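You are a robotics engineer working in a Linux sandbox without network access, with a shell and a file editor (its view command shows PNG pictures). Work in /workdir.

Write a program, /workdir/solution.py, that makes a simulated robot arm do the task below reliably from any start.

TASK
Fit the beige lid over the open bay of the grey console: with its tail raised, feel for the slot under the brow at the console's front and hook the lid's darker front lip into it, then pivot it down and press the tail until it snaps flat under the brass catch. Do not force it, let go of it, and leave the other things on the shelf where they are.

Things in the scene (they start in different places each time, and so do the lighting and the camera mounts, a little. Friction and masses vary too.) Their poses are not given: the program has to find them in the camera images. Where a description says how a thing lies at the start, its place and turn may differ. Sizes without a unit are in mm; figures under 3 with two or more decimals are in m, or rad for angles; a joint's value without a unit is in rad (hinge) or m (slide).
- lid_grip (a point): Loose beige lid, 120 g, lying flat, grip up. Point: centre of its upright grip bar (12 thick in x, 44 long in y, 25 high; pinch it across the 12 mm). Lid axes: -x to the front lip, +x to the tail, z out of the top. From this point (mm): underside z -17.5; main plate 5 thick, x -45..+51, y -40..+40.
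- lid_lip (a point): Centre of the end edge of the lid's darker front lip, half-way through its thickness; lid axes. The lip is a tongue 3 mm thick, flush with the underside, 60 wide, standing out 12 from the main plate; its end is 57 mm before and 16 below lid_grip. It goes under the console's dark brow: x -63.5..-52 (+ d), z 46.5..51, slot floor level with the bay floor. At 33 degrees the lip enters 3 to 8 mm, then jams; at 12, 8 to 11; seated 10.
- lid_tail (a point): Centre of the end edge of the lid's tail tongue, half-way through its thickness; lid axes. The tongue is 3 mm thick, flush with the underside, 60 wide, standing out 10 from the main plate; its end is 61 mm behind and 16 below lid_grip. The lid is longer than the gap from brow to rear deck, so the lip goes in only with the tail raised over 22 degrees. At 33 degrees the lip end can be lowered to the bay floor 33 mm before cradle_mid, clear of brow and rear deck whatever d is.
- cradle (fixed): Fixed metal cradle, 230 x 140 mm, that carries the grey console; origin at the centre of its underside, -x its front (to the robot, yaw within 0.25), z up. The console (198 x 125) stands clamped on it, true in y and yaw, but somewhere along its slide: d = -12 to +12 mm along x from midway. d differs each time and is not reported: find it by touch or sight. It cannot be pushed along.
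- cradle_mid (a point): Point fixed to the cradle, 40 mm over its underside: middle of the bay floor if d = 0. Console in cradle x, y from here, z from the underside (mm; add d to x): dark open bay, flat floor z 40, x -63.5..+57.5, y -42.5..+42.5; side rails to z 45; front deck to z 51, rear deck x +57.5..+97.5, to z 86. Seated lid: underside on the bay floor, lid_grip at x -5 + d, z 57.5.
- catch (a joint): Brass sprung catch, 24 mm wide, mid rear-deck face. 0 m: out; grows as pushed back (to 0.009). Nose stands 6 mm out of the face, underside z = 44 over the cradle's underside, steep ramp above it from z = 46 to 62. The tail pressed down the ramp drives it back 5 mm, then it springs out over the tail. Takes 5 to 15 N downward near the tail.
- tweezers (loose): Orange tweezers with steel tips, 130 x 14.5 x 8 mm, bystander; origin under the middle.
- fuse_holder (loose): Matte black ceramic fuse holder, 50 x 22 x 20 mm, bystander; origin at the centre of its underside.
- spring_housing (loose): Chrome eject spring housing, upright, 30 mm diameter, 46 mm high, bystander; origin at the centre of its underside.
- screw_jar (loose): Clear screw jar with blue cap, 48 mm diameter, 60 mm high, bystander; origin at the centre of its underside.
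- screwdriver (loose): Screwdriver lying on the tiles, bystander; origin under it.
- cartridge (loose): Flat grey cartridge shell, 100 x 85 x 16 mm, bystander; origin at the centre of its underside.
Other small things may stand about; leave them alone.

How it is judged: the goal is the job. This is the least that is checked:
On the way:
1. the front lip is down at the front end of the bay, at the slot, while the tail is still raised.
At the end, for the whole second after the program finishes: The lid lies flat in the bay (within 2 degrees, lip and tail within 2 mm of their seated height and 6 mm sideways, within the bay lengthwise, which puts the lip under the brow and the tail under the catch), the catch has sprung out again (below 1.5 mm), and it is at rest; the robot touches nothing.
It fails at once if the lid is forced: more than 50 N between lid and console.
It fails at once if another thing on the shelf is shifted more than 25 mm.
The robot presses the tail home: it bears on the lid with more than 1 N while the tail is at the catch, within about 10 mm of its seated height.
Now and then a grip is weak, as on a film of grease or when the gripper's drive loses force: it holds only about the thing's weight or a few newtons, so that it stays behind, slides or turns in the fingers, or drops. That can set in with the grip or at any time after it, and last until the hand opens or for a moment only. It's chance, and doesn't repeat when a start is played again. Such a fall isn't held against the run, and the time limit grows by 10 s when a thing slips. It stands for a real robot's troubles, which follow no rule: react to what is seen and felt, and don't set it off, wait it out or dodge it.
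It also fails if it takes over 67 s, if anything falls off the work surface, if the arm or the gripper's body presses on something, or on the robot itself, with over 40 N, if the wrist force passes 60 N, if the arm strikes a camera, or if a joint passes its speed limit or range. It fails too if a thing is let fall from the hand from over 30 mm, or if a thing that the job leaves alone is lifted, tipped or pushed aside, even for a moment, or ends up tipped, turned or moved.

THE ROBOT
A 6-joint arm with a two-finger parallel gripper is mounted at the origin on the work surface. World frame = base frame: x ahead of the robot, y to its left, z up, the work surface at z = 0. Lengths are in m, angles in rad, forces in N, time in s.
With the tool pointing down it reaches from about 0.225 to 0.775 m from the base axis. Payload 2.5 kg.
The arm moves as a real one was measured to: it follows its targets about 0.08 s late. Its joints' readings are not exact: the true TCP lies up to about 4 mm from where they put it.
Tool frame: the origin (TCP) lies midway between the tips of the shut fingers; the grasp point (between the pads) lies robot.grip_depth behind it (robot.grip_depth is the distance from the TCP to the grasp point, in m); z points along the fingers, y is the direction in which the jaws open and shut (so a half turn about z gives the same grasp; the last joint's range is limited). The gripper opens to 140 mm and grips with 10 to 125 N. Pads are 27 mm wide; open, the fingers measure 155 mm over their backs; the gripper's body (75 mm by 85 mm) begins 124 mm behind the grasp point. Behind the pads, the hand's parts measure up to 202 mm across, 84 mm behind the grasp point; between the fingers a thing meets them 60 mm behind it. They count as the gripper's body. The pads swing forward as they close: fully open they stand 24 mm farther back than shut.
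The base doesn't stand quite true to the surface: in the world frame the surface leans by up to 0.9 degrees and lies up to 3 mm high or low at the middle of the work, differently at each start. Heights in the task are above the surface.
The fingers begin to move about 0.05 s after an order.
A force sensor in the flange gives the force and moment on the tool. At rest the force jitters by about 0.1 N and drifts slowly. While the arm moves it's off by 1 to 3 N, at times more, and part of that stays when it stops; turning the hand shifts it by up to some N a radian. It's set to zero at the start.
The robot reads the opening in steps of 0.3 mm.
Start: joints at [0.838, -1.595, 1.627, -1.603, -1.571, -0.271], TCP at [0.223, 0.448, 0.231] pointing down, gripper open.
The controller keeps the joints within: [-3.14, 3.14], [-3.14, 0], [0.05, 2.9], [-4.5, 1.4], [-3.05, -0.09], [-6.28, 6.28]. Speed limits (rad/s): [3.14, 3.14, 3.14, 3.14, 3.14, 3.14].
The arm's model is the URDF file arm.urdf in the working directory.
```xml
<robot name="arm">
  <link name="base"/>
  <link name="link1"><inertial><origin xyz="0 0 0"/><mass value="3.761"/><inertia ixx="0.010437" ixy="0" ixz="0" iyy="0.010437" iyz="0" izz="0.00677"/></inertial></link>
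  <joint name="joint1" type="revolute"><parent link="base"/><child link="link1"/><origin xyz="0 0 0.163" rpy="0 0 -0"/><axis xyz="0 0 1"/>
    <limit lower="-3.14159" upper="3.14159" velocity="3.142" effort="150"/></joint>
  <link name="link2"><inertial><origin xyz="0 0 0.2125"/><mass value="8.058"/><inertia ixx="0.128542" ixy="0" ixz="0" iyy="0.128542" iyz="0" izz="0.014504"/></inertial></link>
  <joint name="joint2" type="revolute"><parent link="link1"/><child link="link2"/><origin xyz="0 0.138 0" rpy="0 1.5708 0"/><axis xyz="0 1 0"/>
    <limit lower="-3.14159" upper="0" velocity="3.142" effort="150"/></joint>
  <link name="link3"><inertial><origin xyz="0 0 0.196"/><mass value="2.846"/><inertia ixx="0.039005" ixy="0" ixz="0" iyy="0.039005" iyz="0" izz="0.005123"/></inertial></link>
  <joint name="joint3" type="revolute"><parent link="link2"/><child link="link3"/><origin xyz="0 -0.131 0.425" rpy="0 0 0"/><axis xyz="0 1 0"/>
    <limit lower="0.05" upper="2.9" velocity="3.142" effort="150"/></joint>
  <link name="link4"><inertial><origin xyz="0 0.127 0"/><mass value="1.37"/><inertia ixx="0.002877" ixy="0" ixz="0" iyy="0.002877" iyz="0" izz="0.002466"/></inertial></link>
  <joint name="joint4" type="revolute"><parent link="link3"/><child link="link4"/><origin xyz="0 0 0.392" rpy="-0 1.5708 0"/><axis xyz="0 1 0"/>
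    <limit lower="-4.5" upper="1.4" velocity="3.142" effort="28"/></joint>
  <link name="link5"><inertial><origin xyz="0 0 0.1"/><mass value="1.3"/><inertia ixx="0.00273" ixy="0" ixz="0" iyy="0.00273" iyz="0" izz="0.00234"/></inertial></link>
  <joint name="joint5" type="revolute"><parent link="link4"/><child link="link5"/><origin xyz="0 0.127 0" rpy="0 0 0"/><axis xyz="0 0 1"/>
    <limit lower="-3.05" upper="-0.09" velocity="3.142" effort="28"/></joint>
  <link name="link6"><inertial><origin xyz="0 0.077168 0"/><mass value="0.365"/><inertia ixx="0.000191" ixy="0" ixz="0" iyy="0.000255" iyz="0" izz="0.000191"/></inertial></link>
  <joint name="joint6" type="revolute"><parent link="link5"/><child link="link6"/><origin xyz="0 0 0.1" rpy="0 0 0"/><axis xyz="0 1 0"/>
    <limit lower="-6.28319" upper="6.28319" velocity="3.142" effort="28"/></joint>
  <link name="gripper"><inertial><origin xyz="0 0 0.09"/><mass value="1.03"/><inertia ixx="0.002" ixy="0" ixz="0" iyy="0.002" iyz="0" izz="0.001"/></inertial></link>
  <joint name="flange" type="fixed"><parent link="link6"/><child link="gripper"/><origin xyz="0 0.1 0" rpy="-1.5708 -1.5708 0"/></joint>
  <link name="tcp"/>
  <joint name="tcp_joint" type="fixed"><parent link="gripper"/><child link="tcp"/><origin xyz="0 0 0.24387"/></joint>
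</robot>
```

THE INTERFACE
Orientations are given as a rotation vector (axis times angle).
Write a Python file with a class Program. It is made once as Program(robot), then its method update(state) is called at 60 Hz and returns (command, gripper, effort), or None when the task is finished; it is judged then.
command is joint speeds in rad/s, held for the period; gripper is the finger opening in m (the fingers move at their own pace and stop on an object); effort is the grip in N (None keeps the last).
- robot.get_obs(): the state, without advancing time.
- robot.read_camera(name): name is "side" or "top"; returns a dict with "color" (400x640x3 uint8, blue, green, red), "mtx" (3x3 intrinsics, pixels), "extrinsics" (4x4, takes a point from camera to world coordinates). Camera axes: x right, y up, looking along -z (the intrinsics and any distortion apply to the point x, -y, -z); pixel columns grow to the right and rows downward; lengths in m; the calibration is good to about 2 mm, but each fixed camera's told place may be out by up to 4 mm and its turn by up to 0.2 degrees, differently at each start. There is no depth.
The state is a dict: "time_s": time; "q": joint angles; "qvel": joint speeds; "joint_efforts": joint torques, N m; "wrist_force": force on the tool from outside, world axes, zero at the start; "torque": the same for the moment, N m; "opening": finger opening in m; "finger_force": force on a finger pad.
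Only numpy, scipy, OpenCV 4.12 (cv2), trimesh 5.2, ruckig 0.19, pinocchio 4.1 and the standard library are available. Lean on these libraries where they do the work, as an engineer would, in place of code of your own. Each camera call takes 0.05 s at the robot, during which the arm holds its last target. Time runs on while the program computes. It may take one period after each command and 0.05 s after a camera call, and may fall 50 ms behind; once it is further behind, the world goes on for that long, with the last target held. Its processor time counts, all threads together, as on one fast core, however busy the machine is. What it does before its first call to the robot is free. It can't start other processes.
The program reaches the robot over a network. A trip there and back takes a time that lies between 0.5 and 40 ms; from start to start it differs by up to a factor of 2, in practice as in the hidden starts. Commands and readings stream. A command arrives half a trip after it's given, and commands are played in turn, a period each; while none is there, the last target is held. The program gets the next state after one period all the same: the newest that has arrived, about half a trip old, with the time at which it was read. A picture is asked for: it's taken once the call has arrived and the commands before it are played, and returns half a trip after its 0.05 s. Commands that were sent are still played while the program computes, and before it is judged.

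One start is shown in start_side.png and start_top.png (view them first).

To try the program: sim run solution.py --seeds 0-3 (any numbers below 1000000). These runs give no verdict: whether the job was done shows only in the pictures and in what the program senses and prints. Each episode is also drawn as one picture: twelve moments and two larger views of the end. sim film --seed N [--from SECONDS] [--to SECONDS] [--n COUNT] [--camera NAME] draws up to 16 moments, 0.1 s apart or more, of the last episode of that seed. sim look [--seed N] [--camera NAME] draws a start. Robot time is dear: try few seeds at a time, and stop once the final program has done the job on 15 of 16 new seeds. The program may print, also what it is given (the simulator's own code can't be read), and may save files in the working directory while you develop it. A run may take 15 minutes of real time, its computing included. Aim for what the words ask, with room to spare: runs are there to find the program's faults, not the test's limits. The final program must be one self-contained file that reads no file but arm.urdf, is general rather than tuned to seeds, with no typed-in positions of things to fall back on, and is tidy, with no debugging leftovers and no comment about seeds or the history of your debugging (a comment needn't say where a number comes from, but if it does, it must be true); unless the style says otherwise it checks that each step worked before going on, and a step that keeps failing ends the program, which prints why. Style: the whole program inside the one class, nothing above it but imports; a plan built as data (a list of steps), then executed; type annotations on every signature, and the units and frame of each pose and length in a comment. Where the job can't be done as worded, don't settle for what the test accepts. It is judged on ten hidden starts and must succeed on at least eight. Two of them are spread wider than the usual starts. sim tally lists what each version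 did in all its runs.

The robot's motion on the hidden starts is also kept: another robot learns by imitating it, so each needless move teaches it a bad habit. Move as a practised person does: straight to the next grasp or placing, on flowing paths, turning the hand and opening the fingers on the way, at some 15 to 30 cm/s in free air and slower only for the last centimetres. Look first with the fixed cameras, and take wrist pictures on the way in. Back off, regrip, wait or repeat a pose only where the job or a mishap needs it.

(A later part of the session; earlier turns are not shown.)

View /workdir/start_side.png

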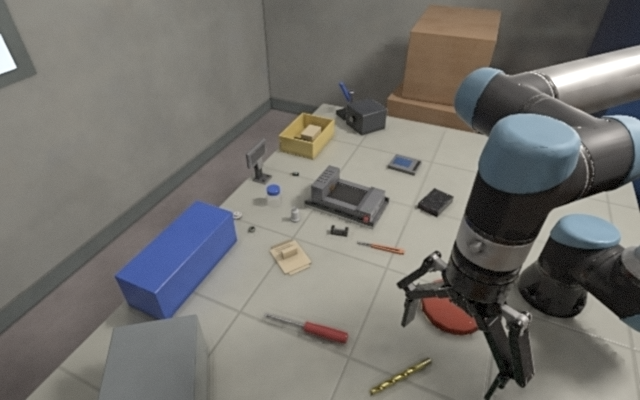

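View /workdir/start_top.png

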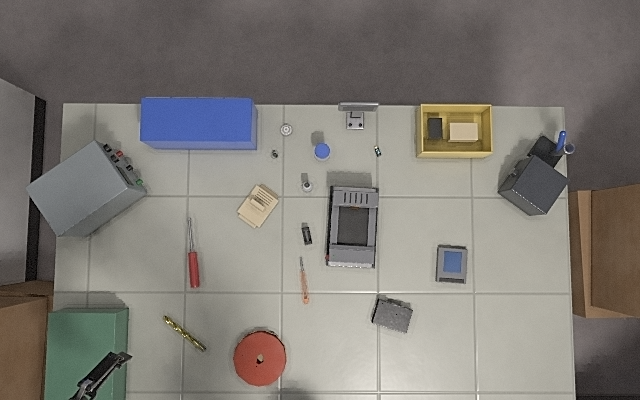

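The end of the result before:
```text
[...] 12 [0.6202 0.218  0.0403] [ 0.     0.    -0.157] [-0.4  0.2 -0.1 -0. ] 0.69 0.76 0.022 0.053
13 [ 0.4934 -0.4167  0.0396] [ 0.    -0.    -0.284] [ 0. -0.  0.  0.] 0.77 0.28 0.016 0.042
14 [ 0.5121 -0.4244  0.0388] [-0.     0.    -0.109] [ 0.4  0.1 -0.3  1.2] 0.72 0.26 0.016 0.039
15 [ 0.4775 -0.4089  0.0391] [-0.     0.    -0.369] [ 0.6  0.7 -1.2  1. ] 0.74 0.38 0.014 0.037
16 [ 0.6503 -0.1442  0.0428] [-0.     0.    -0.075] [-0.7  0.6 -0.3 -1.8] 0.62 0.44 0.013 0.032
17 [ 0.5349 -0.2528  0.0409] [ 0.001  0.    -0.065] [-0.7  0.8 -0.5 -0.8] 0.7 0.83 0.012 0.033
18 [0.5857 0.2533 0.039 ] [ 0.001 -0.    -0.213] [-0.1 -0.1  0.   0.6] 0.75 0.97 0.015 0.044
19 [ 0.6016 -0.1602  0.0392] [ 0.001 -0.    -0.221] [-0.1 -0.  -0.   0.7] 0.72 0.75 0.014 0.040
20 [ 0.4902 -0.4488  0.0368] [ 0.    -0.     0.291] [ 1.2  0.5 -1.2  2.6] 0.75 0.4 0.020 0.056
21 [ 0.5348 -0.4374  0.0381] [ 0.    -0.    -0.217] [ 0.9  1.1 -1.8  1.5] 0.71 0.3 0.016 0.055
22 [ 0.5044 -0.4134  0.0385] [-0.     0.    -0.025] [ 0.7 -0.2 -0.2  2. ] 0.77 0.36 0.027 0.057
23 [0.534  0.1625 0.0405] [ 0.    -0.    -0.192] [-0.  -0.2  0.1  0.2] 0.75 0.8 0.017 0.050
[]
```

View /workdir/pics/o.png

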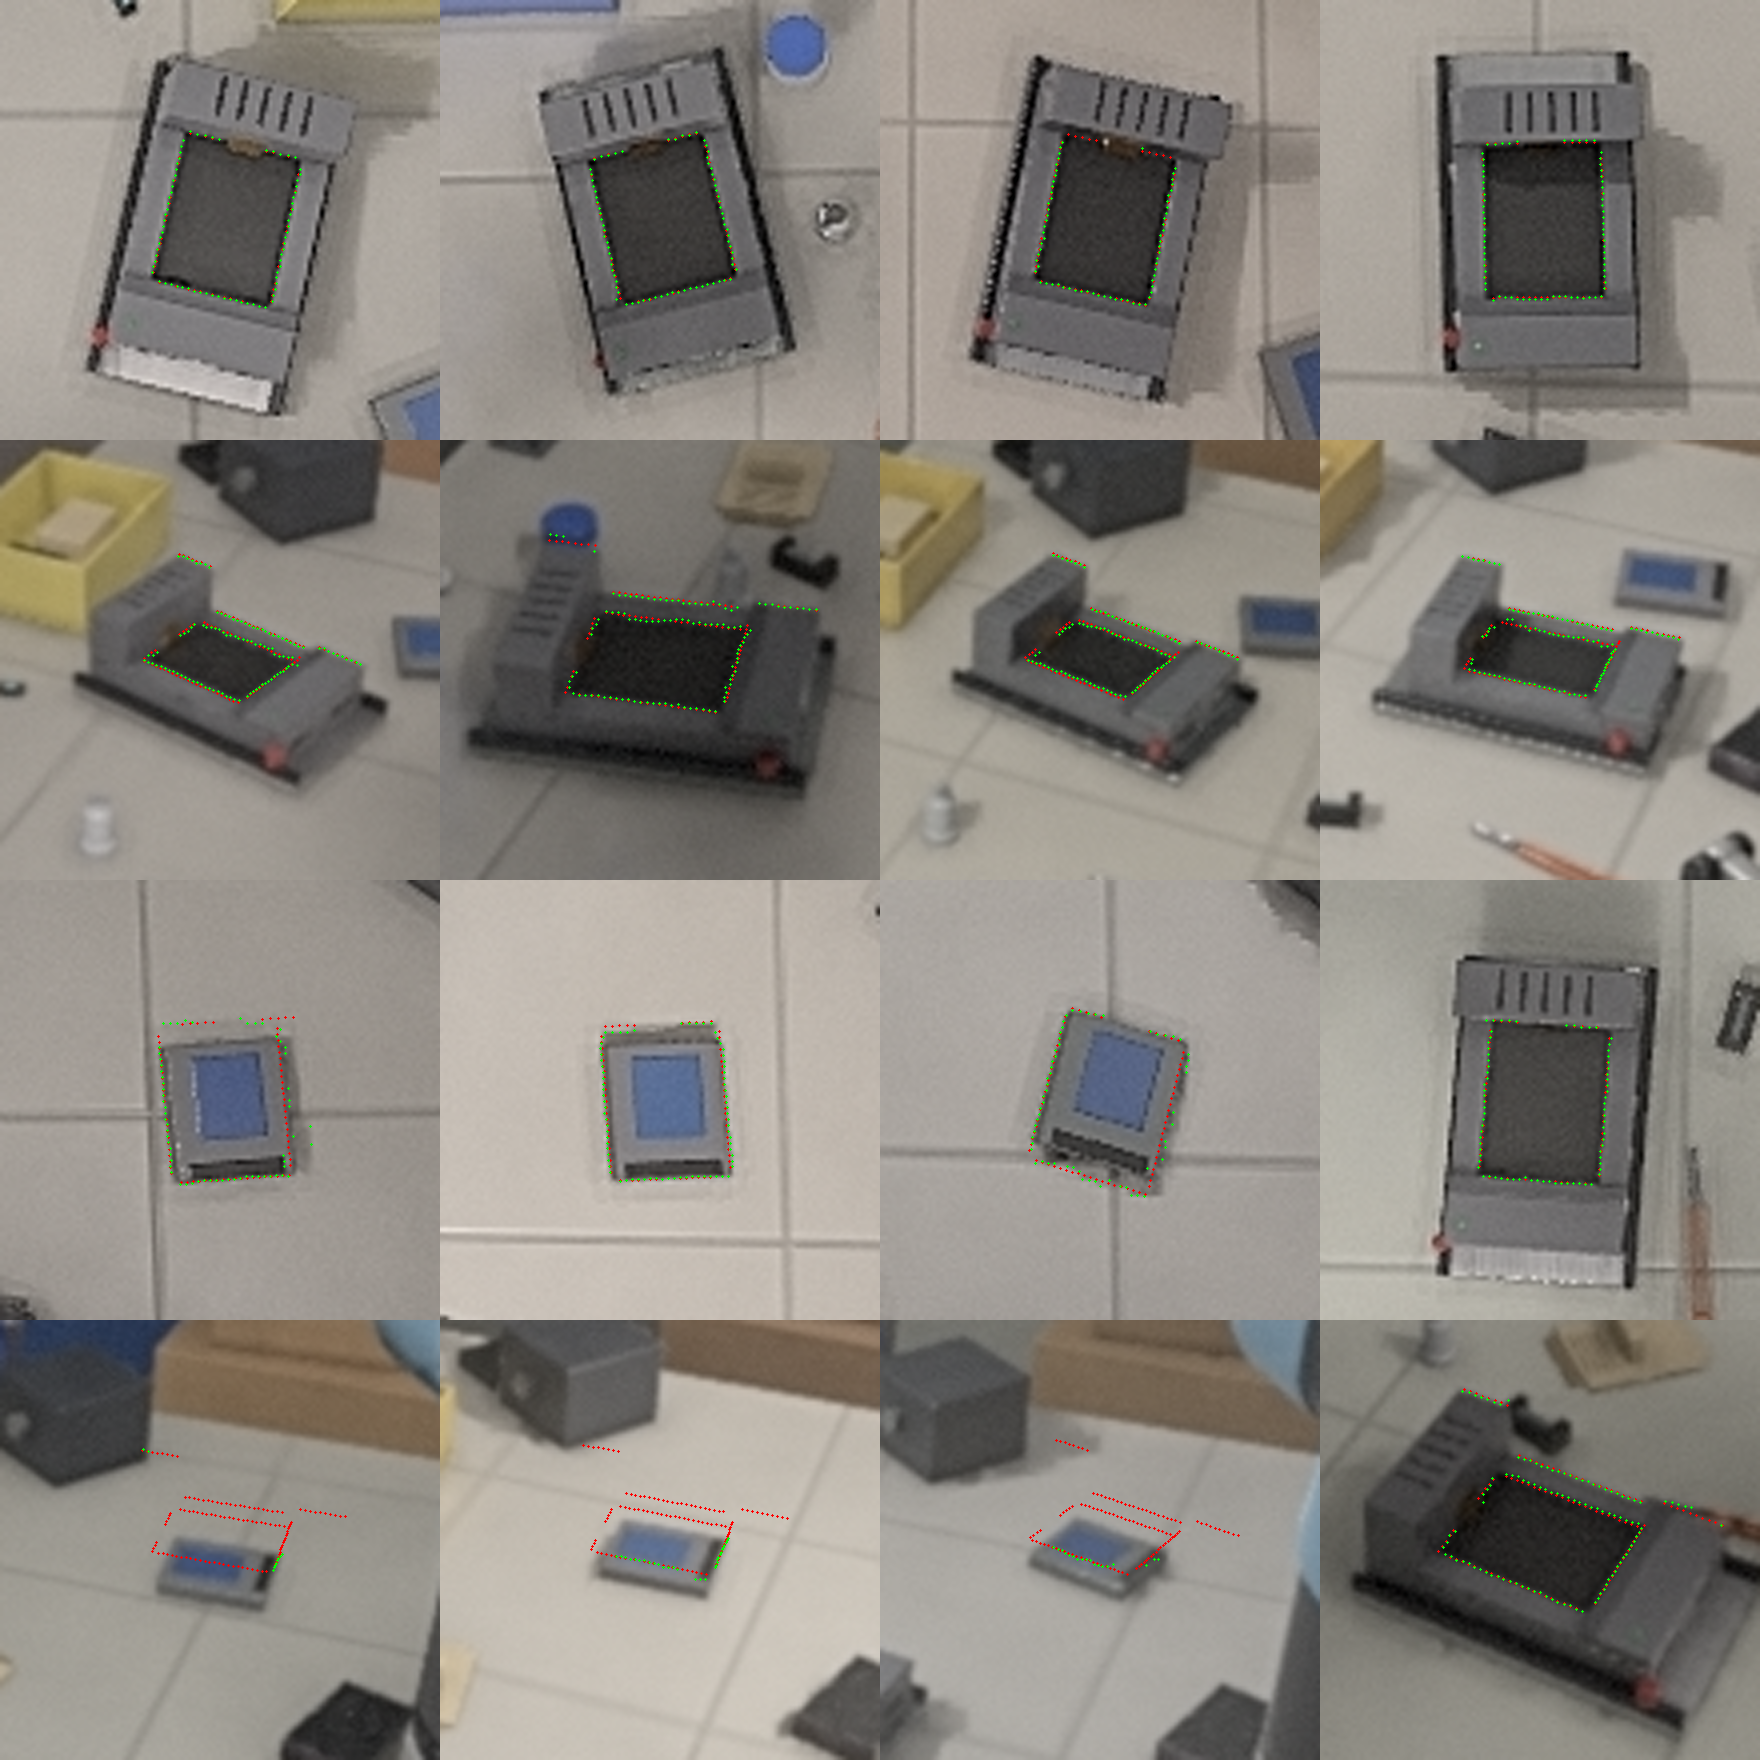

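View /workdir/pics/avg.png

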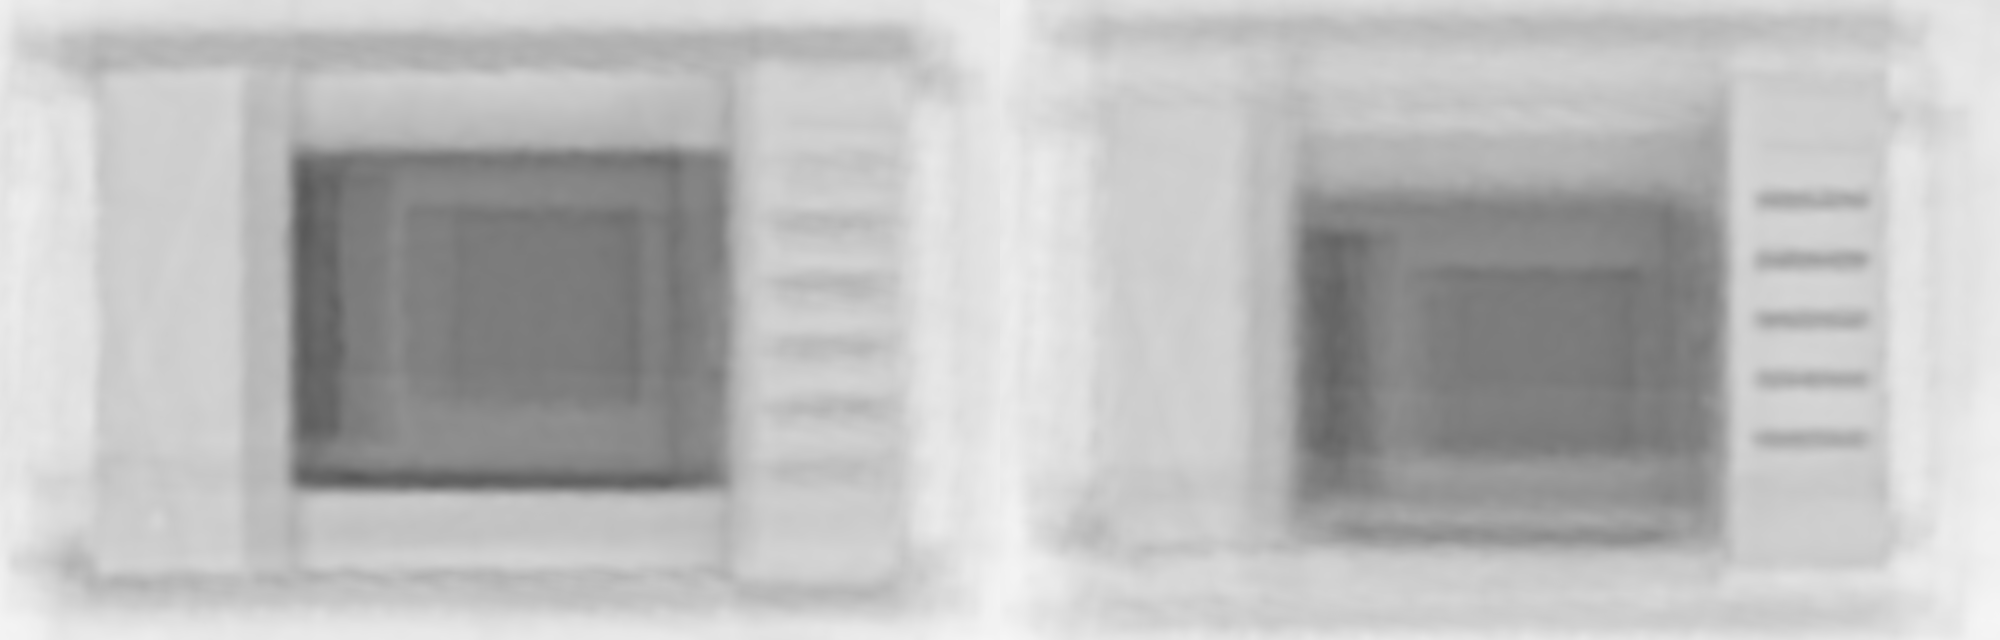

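```bash
cd /workdir; cat > solution.py <<'E'
from typing import Any, Callable, Generator, Optional, Sequence

import cv2
import numpy as np
import pinocchio as pin
import ruckig
from scipy.spatial.transform import Rotation


class Program:
    """Hooks the lid's lip under the console's brow, pivots the lid down and presses its tail home.

    Units are m, rad, s and N unless a comment says otherwise. A pose is a 4x4 matrix that takes
    points from its frame to the world (base) frame. The frames are:
      lid:     origin at lid_grip, x to the tail, z out of the top;
      console: origin in the middle of the bay floor (cradle_mid moved by d), x to the rear deck, z up.
    """

    Motion = Generator[tuple, None, None]  # yields one (joint speeds, opening, effort) per period

    class StepFailed(Exception):
        """A step's check did not hold; the message says why."""

    PERIOD = 1 / 60  # s
    JOINT_SPEED = 2.6  # rad/s, cap on every command

    # Solids that can hide an edge, rows of (x0, x1, y0, y1, z0, z1) in m.
    CONSOLE_BOXES = np.array([[-100.5, -52, -62.5, 62.5, -30, 11], [57.5, 97.5, -62.5, 62.5, -30, 46],
                              [-52, 57.5, 42.5, 62.5, -30, 5], [-52, 57.5, -62.5, -42.5, -30, 5]]) / 1000  # console frame
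    BAR_BOXES = np.array([[-8, 8, -25, 25, -12.5, 15]]) / 1000  # lid frame, with a margin
    HAND_BOXES = np.array([[-24, 24, -20, 20, -12, 55], [-50, 50, -24, 24, 45, 85],
                           [-70, 70, -26, 26, 75, 140], [-50, 50, -50, 50, 125, 400]]) / 1000  # lid frame, holding it
    SEARCH_AREA = (0.25, 0.90, -0.55, 0.55)  # m, world x0, x1, y0, y1: the surface in front of the robot

    FLOOR_HEIGHT = 0.040  # m, bay floor over the work surface
    GRIP_HEIGHT = 0.0175  # m, lid_grip over the lid's underside
    PLATE_TOP = -0.0125  # m, lid z
    LIP = np.array([-0.057, 0.0, -0.0175])  # m, lid frame: lower edge of the lip's end
    BROW = -0.052  # m, console x of the brow's free edge
    TILT = np.radians(33)  # rad, tail raised for hooking
    HOVER = np.array([-0.034, 0.0, 0.022])  # m, console frame: the lip while the held lid is looked at
    LANDING = -0.043  # m, console x at which the lip meets the floor
    CARRY_HEIGHT = 0.150  # m, world z of lid_grip that keeps the tilted lid over the rear deck

    OPENING = 0.038  # m, fingers round the bar
    GRIP_FORCE = 60.0  # N

    def __init__(self, robot: Any) -> None:
        cv2.setNumThreads(1)
        self.robot = robot
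        self.model = pin.buildModelFromUrdf("arm.urdf")
        self.data = self.model.createData()
        self.tcp_frame = self.model.getFrameId("tcp")
        self.plan = [self._look, self._reach, self._grasp, self._carry, self._sight, self._land,
                     self._hook, self._pivot, self._press, self._let_go]
        self.state = robot.get_obs()
        self.joints = np.array(self.state["q"], float)  # rad, the joint target that the commands add up to
        self.opening = float(self.state["opening"])  # m, commanded
        self.zero = np.zeros(3)  # N, world axes: force reading that counts as no contact
        self.console: Optional[np.ndarray] = None  # pose, as the cameras see it
        self.shifts = np.zeros((2, 2))  # pixels, per camera: makes both agree on the console
        self.lid = np.eye(4)  # pose, as last seen
        self.hand = np.eye(4)  # TCP in the lid frame while the lid is held
        self.bay = np.eye(4)  # console pose as the arm's readings put it
        self.lip = np.zeros(3)  # m, console frame: commanded place of the lip
        self.commands = self._execute()

    def update(self, state: dict) -> Optional[tuple]:
        self.state = state
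        return next(self.commands, None)

    def _execute(self) -> Motion:
        for step in self.plan:
            self.step = step.__name__
            try:
                yield from step()
            except self.StepFailed as failure:
                print(step.__name__, failure)
                return

    def _require(self, holds: bool, otherwise: str) -> None:
        if not holds:
            raise self.StepFailed(otherwise)

    # ---------------------------------------------------------------- steps

    def _look(self) -> Motion:
        views = self._take_views()
        if self.console is None:
            self.console, self.shifts = self._find_console(views)
        self.lid = self._find_lid(views)
        yield from self._hold(self.PERIOD)

    def _reach(self) -> Motion:
        """Flies to the bar with the fingers either side of it, and goes on until their tips feel the plate."""
        start = self._tcp(self.joints)
        grips = [self._pose([0, 0, self.PLATE_TOP], np.pi * np.array([1, side, 0]) / np.sqrt(2)) for side in (1, -1)]
        self.hand = min(grips, key=lambda g: abs(self._turn(start, self.lid @ g)))
        goal, up = self.lid @ self.hand, self.lid[:3, 2]
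        self.opening = self.OPENING
        yield from self._travel([goal[:3, 3] + 0.13 * up], self._moved(goal, 0.011 * up), (0.0, 0.85), 0.02)
        yield from self._feel(-up, 0.024, 0.015, 5.0)
        self.lid = self._tcp(self.state["q"]) @ np.linalg.inv(self.hand)

    def _grasp(self) -> Motion:
        self.hand = self._moved(self.hand, [0, 0, 0.0015])
        self.opening = 0.0
        yield from self._glide(self.lid @ self.hand, 0.15)
        yield from self._hold(0.6)
        self._require_lid()

    def _carry(self) -> Motion:
        self.bay, self.lip = self.console, self.HOVER.copy()
        start, goal = self._tcp(self.joints), self._hand_at(self.lip, self.TILT)
        height = self.CARRY_HEIGHT + self.hand[2, 3]
        yield from self._travel([[*start[:2, 3], height], [*goal[:2, 3], height]], goal, (0.15, 0.92), check=self._require_lid)

    def _sight(self) -> Motion:
        yield from self._hold(0.12)
        views = self._take_views()
        expected = self._tcp(self.joints) @ np.linalg.inv(self.hand)
        seen, score = self._fit_held_lid(views, expected)
        self.bay = self._moved(self.console, expected[:3, 3] - seen[:3, 3])
        self.lip = self._apply(np.linalg.inv(self.bay), self._apply(expected, self.LIP))
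        self.seen, self.score, self.expected = seen, score, expected
        self._require(score > 0.4, "the lid is not seen in the hand")

    def _land(self) -> Motion:
        up = self.bay[:3, 2]
        goal = self._hand_at([self.LANDING, 0, 0.005], self.TILT)
        yield from self._travel([goal[:3, 3] + 0.006 * up], goal, (0.0, 0.8), 0.015)
        yield from self._feel(-up, 0.012, 0.012, 4.0)
        self.lip = self._lip_at(self.state["q"])
        yield from self._glide(self._hand_at(self.lip, self.TILT), 0.1)

    def _hook(self) -> Motion:
        for _ in range(240):
            force = self._force()
            self.lip += self.PERIOD * np.array([-0.012, 0, np.clip(0.0004 * (force[2] - 3.0), -0.004, 0.004)])
            yield self._command(self._hand_at(self.lip, self.TILT))
            if force[0] > 7.0:
                break
        self.lip[0] = self._lip_at(self.state["q"])[0]
        yield from self._glide(self._hand_at(self.lip, self.TILT), 0.1)

    def _pivot(self) -> Motion:
        for share in self._ease(np.linspace(0, 1, 180)):
            tilt = self.TILT + share * (np.radians(-1) - self.TILT)
            force = self._force()
            push = np.clip(0.001 * (force[0] - 5.0), -0.008, 0.008)
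            lift = 0.0004 * (force[2] - (4.0 if tilt > 0.2 else np.clip(force[2], 4.0, 22.0)))
            self.lip += self.PERIOD * np.array([push, 0, lift])
            self._require(np.linalg.norm(force) < 35, "forced")
            yield self._command(self._hand_at(self.lip, tilt))

    def _press(self) -> Motion:
        for _ in range(40):
            self.lip[2] += self.PERIOD * 0.0004 * (self._force()[2] - 20.0)
            yield self._command(self._hand_at(self.lip, np.radians(-1)))

    def _let_go(self) -> Motion:
        self.opening = self.OPENING
        yield from self._hold(0.3)
        yield from self._travel([], self._moved(self._tcp(self.joints), [0, 0, 0.06]))

    def _require_lid(self) -> None:
        self._require(0.008 < self.state["opening"] < 0.018, "the bar is not between the fingers")

    # ---------------------------------------------------------------- motion

    @staticmethod
    def _pose(position: Sequence[float], rotvec: Sequence[float]) -> np.ndarray:
        pose = np.eye(4)
        pose[:3, :3] = pin.exp3(np.array(rotvec, float))
        pose[:3, 3] = position
        return pose

    @staticmethod
    def _moved(pose: np.ndarray, offset: Sequence[float]) -> np.ndarray:
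        """The pose shifted by an offset (m) along the axes it is given in."""
        moved = pose.copy()
        moved[:3, 3] += offset
        return moved

    @staticmethod
    def _apply(pose: np.ndarray, points: np.ndarray) -> np.ndarray:
        return np.asarray(points) @ pose[:3, :3].T + pose[:3, 3]

    @staticmethod
    def _ease(share: np.ndarray) -> np.ndarray:
        share = np.clip(share, 0, 1)
        return share * share * (3 - 2 * share)

    @staticmethod
    def _turn(start: np.ndarray, goal: np.ndarray) -> float:
        """Shortest turn (rad) about the vertical from one pose to the other."""
        change = goal[:3, :3] @ start[:3, :3].T
        return float(np.arctan2(change[1, 0] - change[0, 1], change[0, 0] + change[1, 1]))

    def _tcp(self, joints: np.ndarray) -> np.ndarray:
        pin.framesForwardKinematics(self.model, self.data, np.array(joints, float))
        return self.data.oMf[self.tcp_frame].homogeneous.copy()

    def _hand_at(self, lip: Sequence[float], tilt: float) -> np.ndarray:
        """TCP pose that puts the lip at a point (m, console frame) with the tail raised by tilt (rad)."""
        return self.bay @ self._pose(lip, [0, -tilt, 0]) @ self._moved(self.hand, -self.LIP)

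    def _lip_at(self, joints: np.ndarray) -> np.ndarray:
        """The held lid's lip (m, console frame) at these joint angles."""
        return self._apply(np.linalg.inv(self.bay) @ self._tcp(joints) @ np.linalg.inv(self.hand), self.LIP)

    def _force(self) -> np.ndarray:
        """Contact force on the tool (N, console axes)."""
        return (self.state["wrist_force"] - self.zero) @ self.bay[:3, :3]

    def _command(self, goal: np.ndarray) -> tuple:
        """The command that takes the joint target to a nearby TCP pose in one period."""
        joints = self.joints.copy()
        for _ in range(3):
            pose = self._tcp(joints)
            error = np.r_[goal[:3, 3] - pose[:3, 3], pin.log3(goal[:3, :3] @ pose[:3, :3].T)]
            jacobian = pin.computeFrameJacobian(self.model, self.data, joints, self.tcp_frame, pin.LOCAL_WORLD_ALIGNED)
            joints += np.linalg.solve(jacobian.T @ jacobian + 1e-5 * np.eye(6), jacobian.T @ error)
        joints = np.clip(joints, self.model.lowerPositionLimit + 0.03, self.model.upperPositionLimit - 0.03)
        speeds = (joints - self.joints) / self.PERIOD
        speeds /= max(1.0, np.abs(speeds).max() / self.JOINT_SPEED)
        self.joints = self.joints + speeds * self.PERIOD
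        return speeds, self.opening, self.GRIP_FORCE

    def _hold(self, duration: float) -> Motion:
        for _ in range(round(duration / self.PERIOD)):
            yield np.zeros(6), self.opening, self.GRIP_FORCE

    def _glide(self, goal: np.ndarray, duration: float) -> Motion:
        """A short move to a TCP pose."""
        start = self._tcp(self.joints)
        change = np.linalg.inv(start) @ goal
        for share in self._ease(np.linspace(0, 1, round(duration / self.PERIOD) + 1)[1:]):
            yield self._command(start @ self._pose(share * change[:3, 3], share * pin.log3(change[:3, :3])))

    @staticmethod
    def _rounded(corners: np.ndarray) -> np.ndarray:
        """Points (m) along a polyline whose corners are rounded off."""
        share = np.linspace(0, 1, 60)[:, None]
        pieces = [corners[:1]]
        for before, corner, after in zip(corners, corners[1:], corners[2:]):
            entry, leave = (corner + (end - corner) * min(0.5, 0.08 / (np.linalg.norm(end - corner) + 1e-9))
                            for end in (before, after))
            pieces.append((1 - share) ** 2 * entry + 2 * share * (1 - share) * corner + share ** 2 * leave)
        return np.vstack(pieces + [corners[-1:]])

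    def _travel(self, via: list, goal: np.ndarray, turning: tuple = (0.0, 1.0), end_speed: float = 0.0,
                check: Optional[Callable[[], None]] = None) -> Motion:
        """One flowing move past the via points (m, world) to a TCP pose, reached at end_speed (m/s).

        The hand turns between the two shares of the path given in `turning`.
        """
        start = self._tcp(self.joints)
        path = self._rounded(np.array([start[:3, 3], *via, goal[:3, 3]]))
        run = np.r_[0, np.cumsum(np.linalg.norm(np.diff(path, axis=0), axis=1))]  # m along the path
        turn = self._turn(start, goal)
        lean = pin.log3((pin.exp3(np.array([0, 0, turn])) @ start[:3, :3]).T @ goal[:3, :3])
        request, profile = ruckig.InputParameter(1), ruckig.Trajectory(1)
        request.target_position, request.target_velocity = [run[-1]], [end_speed]
        turn_limit = 1.4 * run[-1] * (turning[1] - turning[0]) / (np.hypot(turn, np.linalg.norm(lean)) + 1e-6)
        request.max_velocity = [float(np.clip(turn_limit, 0.03, 0.29))]
        request.max_acceleration, request.max_jerk = [0.7], [4.0]
        ruckig.Ruckig(1).calculate(request, profile)
        for time in np.linspace(0, profile.duration, int(profile.duration / self.PERIOD) + 2)[1:]:
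            along = profile.at_time(time)[0][0]
            share = self._ease((along / run[-1] - turning[0]) / (turning[1] - turning[0]))
            pose = self._pose([np.interp(along, run, axis) for axis in path.T], [0, 0, share * turn])
            pose[:3, :3] = pose[:3, :3] @ start[:3, :3] @ pin.exp3(share * lean)
            yield self._command(pose)
            if check:
                check()

    def _feel(self, direction: np.ndarray, reach: float, speed: float, touch: float) -> Motion:
        """Creeps along a world direction, at most `reach` (m) at `speed` (m/s), until it is resisted by `touch` (N)."""
        start = self._tcp(self.joints)
        self.zero = np.array(self.state["wrist_force"])
        for along in np.arange(0, reach, speed * self.PERIOD) + speed * self.PERIOD:
            yield self._command(self._moved(start, along * direction))
            if (self.zero - self.state["wrist_force"]) @ direction > touch:
                return
        raise self.StepFailed("nothing was felt where a surface should be")

    # ---------------------------------------------------------------- vision

    def _take_views(self) -> list:
        shots = [self.robot.read_camera(name) for name in ("top", "side")]
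        return [self._view(shot, shift) for shot, shift in zip(shots, self.shifts)]

    def _view(self, shot: dict, shift: np.ndarray) -> dict:
        """A picture's projection and its channels, scaled so that the tiles are white with brightness 1."""
        matrix = shot["mtx"] @ np.diag([1.0, -1.0, -1.0]) @ np.linalg.inv(shot["extrinsics"])[:3]
        view = {"matrix": matrix, "eye": shot["extrinsics"][:3, 3], "shift": shift}
        image = shot["color"].astype(np.float32)
        colours = self._plan_view(view, image, 0.0, 0.02).reshape(-1, 3)
        white = np.median(colours[colours.sum(axis=1) >= np.median(colours.sum(axis=1))], axis=0)
        mix = np.array([[0.114, 0.587, 0.299], [-1.0, 0.5, 0.5], [0.0, -1.0, 1.0]]) / white
        view["light"], view["yellow"], view["red"] = cv2.split(cv2.transform(image, mix))
        return view

    @staticmethod
    def _project(view: dict, points: np.ndarray) -> np.ndarray:
        """World points (m) to pixels."""
        rays = points @ view["matrix"][:, :3].T + view["matrix"][:, 3]
        return rays[..., :2] / rays[..., 2:] + view["shift"]

    @staticmethod
    def _ray(view: dict, pixel: np.ndarray) -> np.ndarray:
        """Unit direction (world) in which a pixel looks."""
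        ray = np.linalg.solve(view["matrix"][:, :3], [*(pixel - view["shift"]), 1.0])
        return ray / np.linalg.norm(ray)

    @staticmethod
    def _sample(image: np.ndarray, pixels: np.ndarray) -> np.ndarray:
        return cv2.remap(image, pixels.astype(np.float32), None, cv2.INTER_LINEAR, borderMode=cv2.BORDER_REPLICATE)

    def _plan_view(self, view: dict, image: np.ndarray, height: float, cell: float) -> np.ndarray:
        """The search area at a world height (m), in square cells (m): columns along x, rows along y."""
        x0, x1, y0, y1 = self.SEARCH_AREA
        x, y = np.meshgrid(np.arange(x0, x1, cell), np.arange(y0, y1, cell))
        return self._sample(image, self._project(view, np.dstack([x, y, np.full_like(x, height)])))

    def _eye_in(self, view: dict, pose: np.ndarray) -> np.ndarray:
        """The camera's place (m) in a thing's frame."""
        return self._apply(np.linalg.inv(pose), view["eye"])

    @staticmethod
    def _hidden(points: np.ndarray, eye: np.ndarray, boxes: np.ndarray) -> np.ndarray:
        """Which points have a box between them and the eye (m, all in one frame)."""
        rays = eye - points
        rays = rays / np.linalg.norm(rays, axis=1, keepdims=True) + 1e-9
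        ends = (boxes.reshape(-1, 1, 3, 2) - points[None, :, :, None]) / rays[None, :, :, None]
        return (ends.max(axis=3).min(axis=2) > np.maximum(ends.min(axis=3).max(axis=2), 0.0) + 0.001).any(axis=0)

    def _edge_points(self, edges: list, eye: np.ndarray, boxes: np.ndarray) -> np.ndarray:
        """Samples edges given as (start in mm, end in mm, direction of the brighter side).

        Each row holds a visible point, one a little along its edge and one on the brighter side (m).
        """
        rows = []
        for start, end, bright in edges:
            start, end = np.array(start) / 1000, np.array(end) / 1000
            length = np.linalg.norm(end - start)
            points = np.linspace(start, end, max(2, int(length / 0.004)))
            rows.append(points[:, None] + 0.001 * np.array([np.zeros(3), (end - start) / length, bright]))
        rows = np.concatenate(rows)
        return rows[~self._hidden(rows[:, 0], eye, boxes)]

    def _console_edges(self, eye: np.ndarray) -> np.ndarray:
        """Brightness edges of the console seen from the eye (m, console frame): bay, vents and far outline."""
        edges = [((-52, -38, 11), (-52, 38, 11), (-1, 0, 0))]
        for side in (-1, 1):
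            z = 2.5 if side * eye[1] < 0.0425 else 5
            edges.append(((-46, side * 42.5, z), (50, side * 42.5, z), (0, side, 0)))
            z = 0 if eye[0] < 0.0575 else 46
            edges.append(((57.5, side * 17, z), (57.5, side * 38, z), (1, 0, z == 0)))
            if eye[2] > 1.5 * abs(eye[1]):
                edges += [((69, y + side * 2, 46), (87, y + side * 2, 46), (0, side, 0)) for y in range(-30, 31, 15)]
            elif side * eye[1] < 0:
                edges += [((x0, side * 62.5, z), (x1, side * 62.5, z), (0, side, 0))
                          for x0, x1, z in ((-96, -56, 11), (-40, 50, 5), (61, 94, 46))]
        return self._edge_points(edges, eye, self.CONSOLE_BOXES)

    def _lid_edges(self, eye: np.ndarray, boxes: np.ndarray) -> np.ndarray:
        """The lid's outline seen from the eye (m, lid frame)."""
        edges = []
        for side, end in ((-1, -57), (1, 61)):
            z = -16.5 if side * eye[1] > 0.04 else -12.5
            edges.append(((-39, side * 40, z), (45, side * 40, z), (0, -side, 0)))
            z = -17 if side * eye[0] > 0.06 else -14.5
            edges.append(((end, -24, z), (end, 24, z), (-side, 0, 0)))
        return self._edge_points(edges, eye, boxes)

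    def _match_edges(self, view: dict, channel: str, points: np.ndarray, reach: float) -> tuple:
        """Searches `reach` pixels across each world edge point: (found?, edge normals, pixels of the edge)."""
        pixels = self._project(view, points)
        normals = (pixels[:, 1] - pixels[:, 0])[:, ::-1] * [1, -1]
        normals /= np.linalg.norm(normals, axis=1, keepdims=True)
        normals *= np.sign(np.sum(normals * (pixels[:, 2] - pixels[:, 0]), axis=1))[:, None]
        steps = np.arange(-reach - 1, reach + 1.01, 0.25)
        profile = self._sample(view[channel], pixels[:, None, 0] + steps[None, :, None] * normals[:, None])
        slope = cv2.GaussianBlur(np.gradient(profile, 0.25, axis=1), (9, 1), 2.0)
        before, middle, after = slope[:, 3:-5], slope[:, 4:-4], slope[:, 5:-3]
        peaks = (middle >= before) & (middle >= after) & (middle > {"light": 0.03, "yellow": 0.015}[channel])
        best = (peaks * middle * np.exp(-(steps[4:-4] / reach) ** 2)).argmax(axis=1)
        found, before, middle, after = (values[np.arange(len(best)), best] for values in (peaks, before, middle, after))
        offset = steps[4:-4][best] + 0.125 * (before - after) / np.minimum(before - 2 * middle + after, -1e-9)
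        return found, normals[found], pixels[found, 0] + offset[found, None] * normals[found]

    def _fit(self, views: list, channel: str, edges: list, guess: np.ndarray, spread: Sequence[float],
             slack: float, reaches: Sequence[float]) -> tuple:
        """Fits a thing's edges to the views: (pose, extra shift of each picture in pixels, share of edge matched).

        `spread` is how far the guess may be out (m and rad, own frame), `slack` how far each picture may be (pixels).
        """
        scale = np.array([*spread] + [slack] * 2 * len(views))
        estimate = np.zeros(len(scale))  # in units of scale

        def unpack(scaled: np.ndarray) -> tuple:
            values = scaled * scale
            return guess @ self._pose(values[:3], values[3:6]), values[6:].reshape(-1, 2)

        def misses(scaled: np.ndarray) -> np.ndarray:
            pose, shifts = unpack(scaled)
            return np.concatenate([
                np.sum((self._project(view, self._apply(pose, points[found, 0])) + shift - pixels) * normals, axis=1)
                for view, points, shift, (found, normals, pixels) in zip(views, edges, shifts, matches)])

        for reach in reaches:
            pose, shifts = unpack(estimate)
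            matches = [self._match_edges({**view, "shift": view["shift"] + shift}, channel, self._apply(pose, points), reach)
                       for view, points, shift in zip(views, edges, shifts)]
            miss = misses(estimate)
            jacobian = np.column_stack([(misses(estimate + step) - miss) / 1e-3 for step in 1e-3 * np.eye(len(scale))])
            miss_at_guess = miss - jacobian @ estimate
            for _ in range(6):
                weighted = jacobian.T / (1 + ((miss_at_guess + jacobian @ estimate) / (0.3 * reach)) ** 2)
                estimate = np.linalg.solve(weighted @ jacobian + np.eye(len(scale)), -weighted @ miss_at_guess)
        self.dbg = edges, matches
        return *unpack(estimate), np.sum(np.abs(misses(estimate)) < 0.6) / sum(map(len, edges))

    def _find_console(self, views: list) -> tuple:
        """Console pose, and the shift of each picture (pixels) that makes the two cameras agree on it."""
        cell = 0.005  # m
        plan = self._plan_view(views[0], cv2.blur(np.minimum(views[0]["light"], 0.8), (2, 2)), self.FLOOR_HEIGHT, cell)
        u, v = np.meshgrid(np.arange(-24, 25) * cell, np.arange(-19, 20) * cell)
        yaws = np.linspace(-0.45, 0.45, 11)
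        costs = []
        for yaw in yaws:
            x, y = np.cos(yaw) * u + np.sin(yaw) * v, np.cos(yaw) * v - np.sin(yaw) * u
            template = np.full(u.shape, 0.8, np.float32)
            template[(np.abs(x) < 0.103) & (np.abs(y) < 0.067)] = 0.58
            template[(np.abs(x - 0.003) < 0.055) & (np.abs(y) < 0.0425)] = 0.3
            costs.append(cv2.matchTemplate(plan, template, cv2.TM_SQDIFF))
        costs = np.array(costs)
        for _ in range(6):
            layer, row, column = np.unravel_index(costs.argmin(), costs.shape)
            costs[:, max(row - 4, 0):row + 5, max(column - 4, 0):column + 5] = np.inf
            centre = np.array(self.SEARCH_AREA[::2]) + cell * np.array([column + 24, row + 19])
            guess = self._pose([*centre, self.FLOOR_HEIGHT], [0, 0, yaws[layer]])
            edges = [self._console_edges(self._eye_in(view, guess)) for view in views]
            guess = self._fit(views[:1], "light", edges[:1], guess, [0.02, 0.02, 0, 0, 0, 0.2], 0.0, (5, 2.5))[0]
            pose, shifts, score = self._fit(views, "light", edges, guess, [0.02, 0.02, 0.003, 0.002, 0.002, 0.2], 1.2, (4, 2.5, 1.5))
            self.cscore = score, _
            if score > 0.55:
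                return pose, shifts
        raise self.StepFailed("the console is not seen")

    @staticmethod
    def _beige_patches(view: dict) -> list:
        """Pixels (column, row) of each patch that has the lid's colour and about its size."""
        count, labels, stats, _ = cv2.connectedComponentsWithStats((view["yellow"] > 0.075).astype(np.uint8))
        patches = []
        for label in range(1, count):
            left, top, width, height, area = stats[label]
            if 150 < area < 2600:
                rows, columns = np.nonzero(labels[top:top + height, left:left + width] == label)
                yellow, red = (np.median(view[name][rows + top, columns + left]) for name in ("yellow", "red"))
                if yellow < 0.32 and abs(red) < 0.7 * yellow:
                    patches.append(np.column_stack([columns + left, rows + top]))
        return patches

    def _find_lid(self, views: list) -> np.ndarray:
        """Pose of the loose lid, lying flat on the surface or askew where it has dropped."""
        top, side = views
        side_rays = [self._ray(side, patch.mean(axis=0)) for patch in self._beige_patches(side)]
        best = (0.0, None)
        for patch in self._beige_patches(top):
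            middle = patch.mean(axis=0)
            ray = self._ray(top, middle)
            long_way = self._ray(top, middle + np.linalg.eigh(np.cov(patch.T))[1][:, 1])
            along = ray / ray[2] - long_way / long_way[2]
            height = 0.0  # m, world z of the lid's underside
            for other in side_rays:
                ranges, gap = np.linalg.lstsq(np.column_stack([ray, -other]), side["eye"] - top["eye"], rcond=None)[:2]
                crossing = top["eye"][2] + ranges[0] * ray[2] - 0.005
                if np.sqrt(gap[0]) < 0.02 and 0.012 < crossing < 0.11:
                    height = crossing
            centre = top["eye"] + ray * (height + 0.005 - top["eye"][2]) / ray[2]
            level = self._pose([*centre[:2], height + self.GRIP_HEIGHT], [0, 0, np.arctan2(along[1], along[0])])
            trials = [(0, 0, 0.002), (0, 0, 0.2), (0, 0.35, 0.2), (0, -0.35, 0.2), (0.35, 0, 0.2), (-0.35, 0, 0.2)]
            for roll, pitch, freedom in trials:
                guess = level @ self._pose([0, 0, 0], [roll, pitch, 0])
                edges = [self._lid_edges(self._eye_in(view, guess), self.BAR_BOXES) for view in views]
                pose, _, score = self._fit(views, "yellow", edges, guess, [0.02, 0.02, 0.005, freedom, freedom, 0.3], 0.7, (6, 3, 1.5))
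                if score > best[0] + 0.05:
                    best = (score, pose)
                if score > 0.85:
                    break
        self.lscore = best[0]
        self._require(best[0] > 0.55, "the lid is not seen")
        reverse = best[1] @ self._pose([0.004, 0, 0], [0, 0, np.pi])
        self.ll = [self._lip_likeness(views, q) for q in (best[1], reverse)]
        return best[1] if self._lip_likeness(views, best[1]) > self._lip_likeness(views, reverse) else reverse

    def _lip_likeness(self, views: list, lid: np.ndarray) -> float:
        """How much darker the tongue at this pose's front is than the margin of the plate beside it."""
        across = np.linspace(-0.022, 0.022, 12)
        strips = np.array([[[x, y, z] for y in across] for x, z in ((-0.052, -0.0145), (-0.041, -0.0125))])
        likeness = 0.0
        for view in views:
            tongue, plate = self._sample(view["light"], self._project(view, self._apply(lid, strips)))
            likeness += np.median(np.log(np.maximum(plate, 0.01) / np.maximum(tongue, 0.01)))
        return float(likeness)

    def _fit_held_lid(self, views: list, expected: np.ndarray) -> tuple:
        """(pose, share of its outline matched) of the lid in the hand, starting from where the arm puts it."""
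        edges = [self._lid_edges(self._eye_in(view, expected), self.HAND_BOXES) for view in views]
        pose, _, score = self._fit(views, "yellow", edges, expected, [0.01, 0.01, 0.01, 0.05, 0.004, 0.004], 0.0, (6, 4, 2.5, 1.5))
        return pose, score
E
cat > t1.py <<'E'
from vis import *
from solution import *
import time
class R:
    def get_obs(s): return D[0]['obs']
def over(c,view,pose,edges,m,k=4,r=55):
    ctr=p._project(view,pose[:3,3]).astype(int); o=ctr-r
    im=cv2.resize(c['color'][o[1]:o[1]+2*r,o[0]:o[0]+2*r],None,fx=k,fy=k,interpolation=cv2.INTER_CUBIC)
    for q in p._project(view,p._apply(pose,edges[:,0])): cv2.circle(im,tuple(((q-o+.5)*k-.5).round().astype(int)),1,(0,0,255),-1)
    for q in m: cv2.circle(im,tuple(((q-o+.5)*k-.5).round().astype(int)),1,(0,255,0),-1)
    return im
p=Program(R()); T=[]
np.set_printoptions(suppress=True,linewidth=200)
if __name__=='__main__':
 for i,d in enumerate(D):
    t=time.process_time(); vs=[p._view(d[n],np.zeros(2)) for n in('top','side')]; t1=time.process_time()
    C,sh=p._find_console(vs); t2=time.process_time()
    L=p._find_lid(vs); t3=time.process_time()
    print(i,C[:3,3].round(4),pin.log3(C[:3,:3]).round(3),sh.round(1).ravel(),np.round(p.cscore,2),L[:3,3].round(4),L[:2,2].round(3),round(p.lscore,2),np.round(p.ll,2),'%.3f %.3f %.3f'%(t1-t,t2-t1,t3-t2))
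    T.append(over(d['top'],vs[0],L,p._lid_edges(p._eye_in(vs[0],L),p.BAR_BOXES),p._project(vs[0],p._apply(L,np.outer(np.linspace(-.09,-.06,20),[1,0,0]))),5,32))
 cv2.imwrite('pics/o.png',np.vstack([np.hstack(T[i:i+6]) for i in range(0,24,6)]))
E
python3 t1.py
```

View /workdir/pics/o.png

```text
0 [ 0.6376 -0.2516  0.0395] [ 0.001  0.    -0.248] [-0.3 -0.5  0.4  1. ] [0.94 0.  ] [0.5908 0.2215 0.0184] [ 0. -0.] 0.73 [0.07 0.49] 0.043 0.044 0.173
1 [0.6426 0.1355 0.0411] [0.    0.    0.221] [-0.7  0.7 -0.3 -0.6] [0.84 0.  ] [ 0.6747 -0.134   0.0205] [-0.061 -0.006] 0.81 [0.06 0.63] 0.021 0.042 0.168
2 [ 0.5873 -0.2789  0.038 ] [ 0.001  0.    -0.217] [ 0.   0.5 -0.6  1. ] [0.88 0.  ] [0.6121 0.2216 0.0173] [0.029 0.002] 0.85 [0.09 0.53] 0.009 0.041 0.162
3 [ 0.5272 -0.2204  0.039 ] [ 0.    -0.     0.031] [-0.  -0.2  0.1  0.8] [0.95 0.  ] [0.6624 0.1734 0.0173] [-0.  0.] 0.77 [0.25 0.02] 0.011 0.037 0.162
4 [0.5119 0.1448 0.0399] [ 0.001  0.    -0.115] [-0.6  0.2 -0.2  0.7] [0.94 1.  ] [ 0.6632 -0.1847  0.0141] [-0.067  0.026] 0.85 [0.17 0.01] 0.009 0.061 0.156
5 [0.5777 0.1821 0.0403] [ 0.     0.    -0.206] [-1.  -0.2  0.5 -0.2] [0.86 0.  ] [ 0.6735 -0.1254  0.0199] [-0.  0.] 0.84 [0.01 0.47] 0.007 0.026 0.088
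6 [ 0.6857 -0.1344  0.0393] [ 0.001  0.    -0.145] [-0.1  0.4 -0.5  0.5] [0.92 0.  ] [0.5662 0.2501 0.0173] [0.048 0.04 ] 0.78 [0.07 0.44] 0.006 0.032 0.096
7 [0.5123 0.143  0.0412] [ 0.     0.    -0.061] [-0.4  0.5 -0.3 -0.3] [0.88 0.  ] [ 0.5521 -0.1153  0.0174] [-0.  0.] 0.85 [0.56 0.04] 0.007 0.025 0.058
8 [0.5635 0.1881 0.0405] [0.    0.    0.147] [-0.4 -0.2  0.3  0. ] [0.87 0.  ] [ 0.6339 -0.0478  0.0157] [-0.029  0.069] 0.81 [0.44 0.01] 0.009 0.028 0.096
Traceback (most recent call last):
  File "/workdir/t1.py", line 17, in <module>
    C,sh=p._find_console(vs); t2=time.process_time()
         ~~~~~~~~~~~~~~~^^^^
  File "/workdir/solution.py", line 451, in _find_console
    raise self.StepFailed("the console is not seen")
solution.Program.StepFailed: the console is not seen
```

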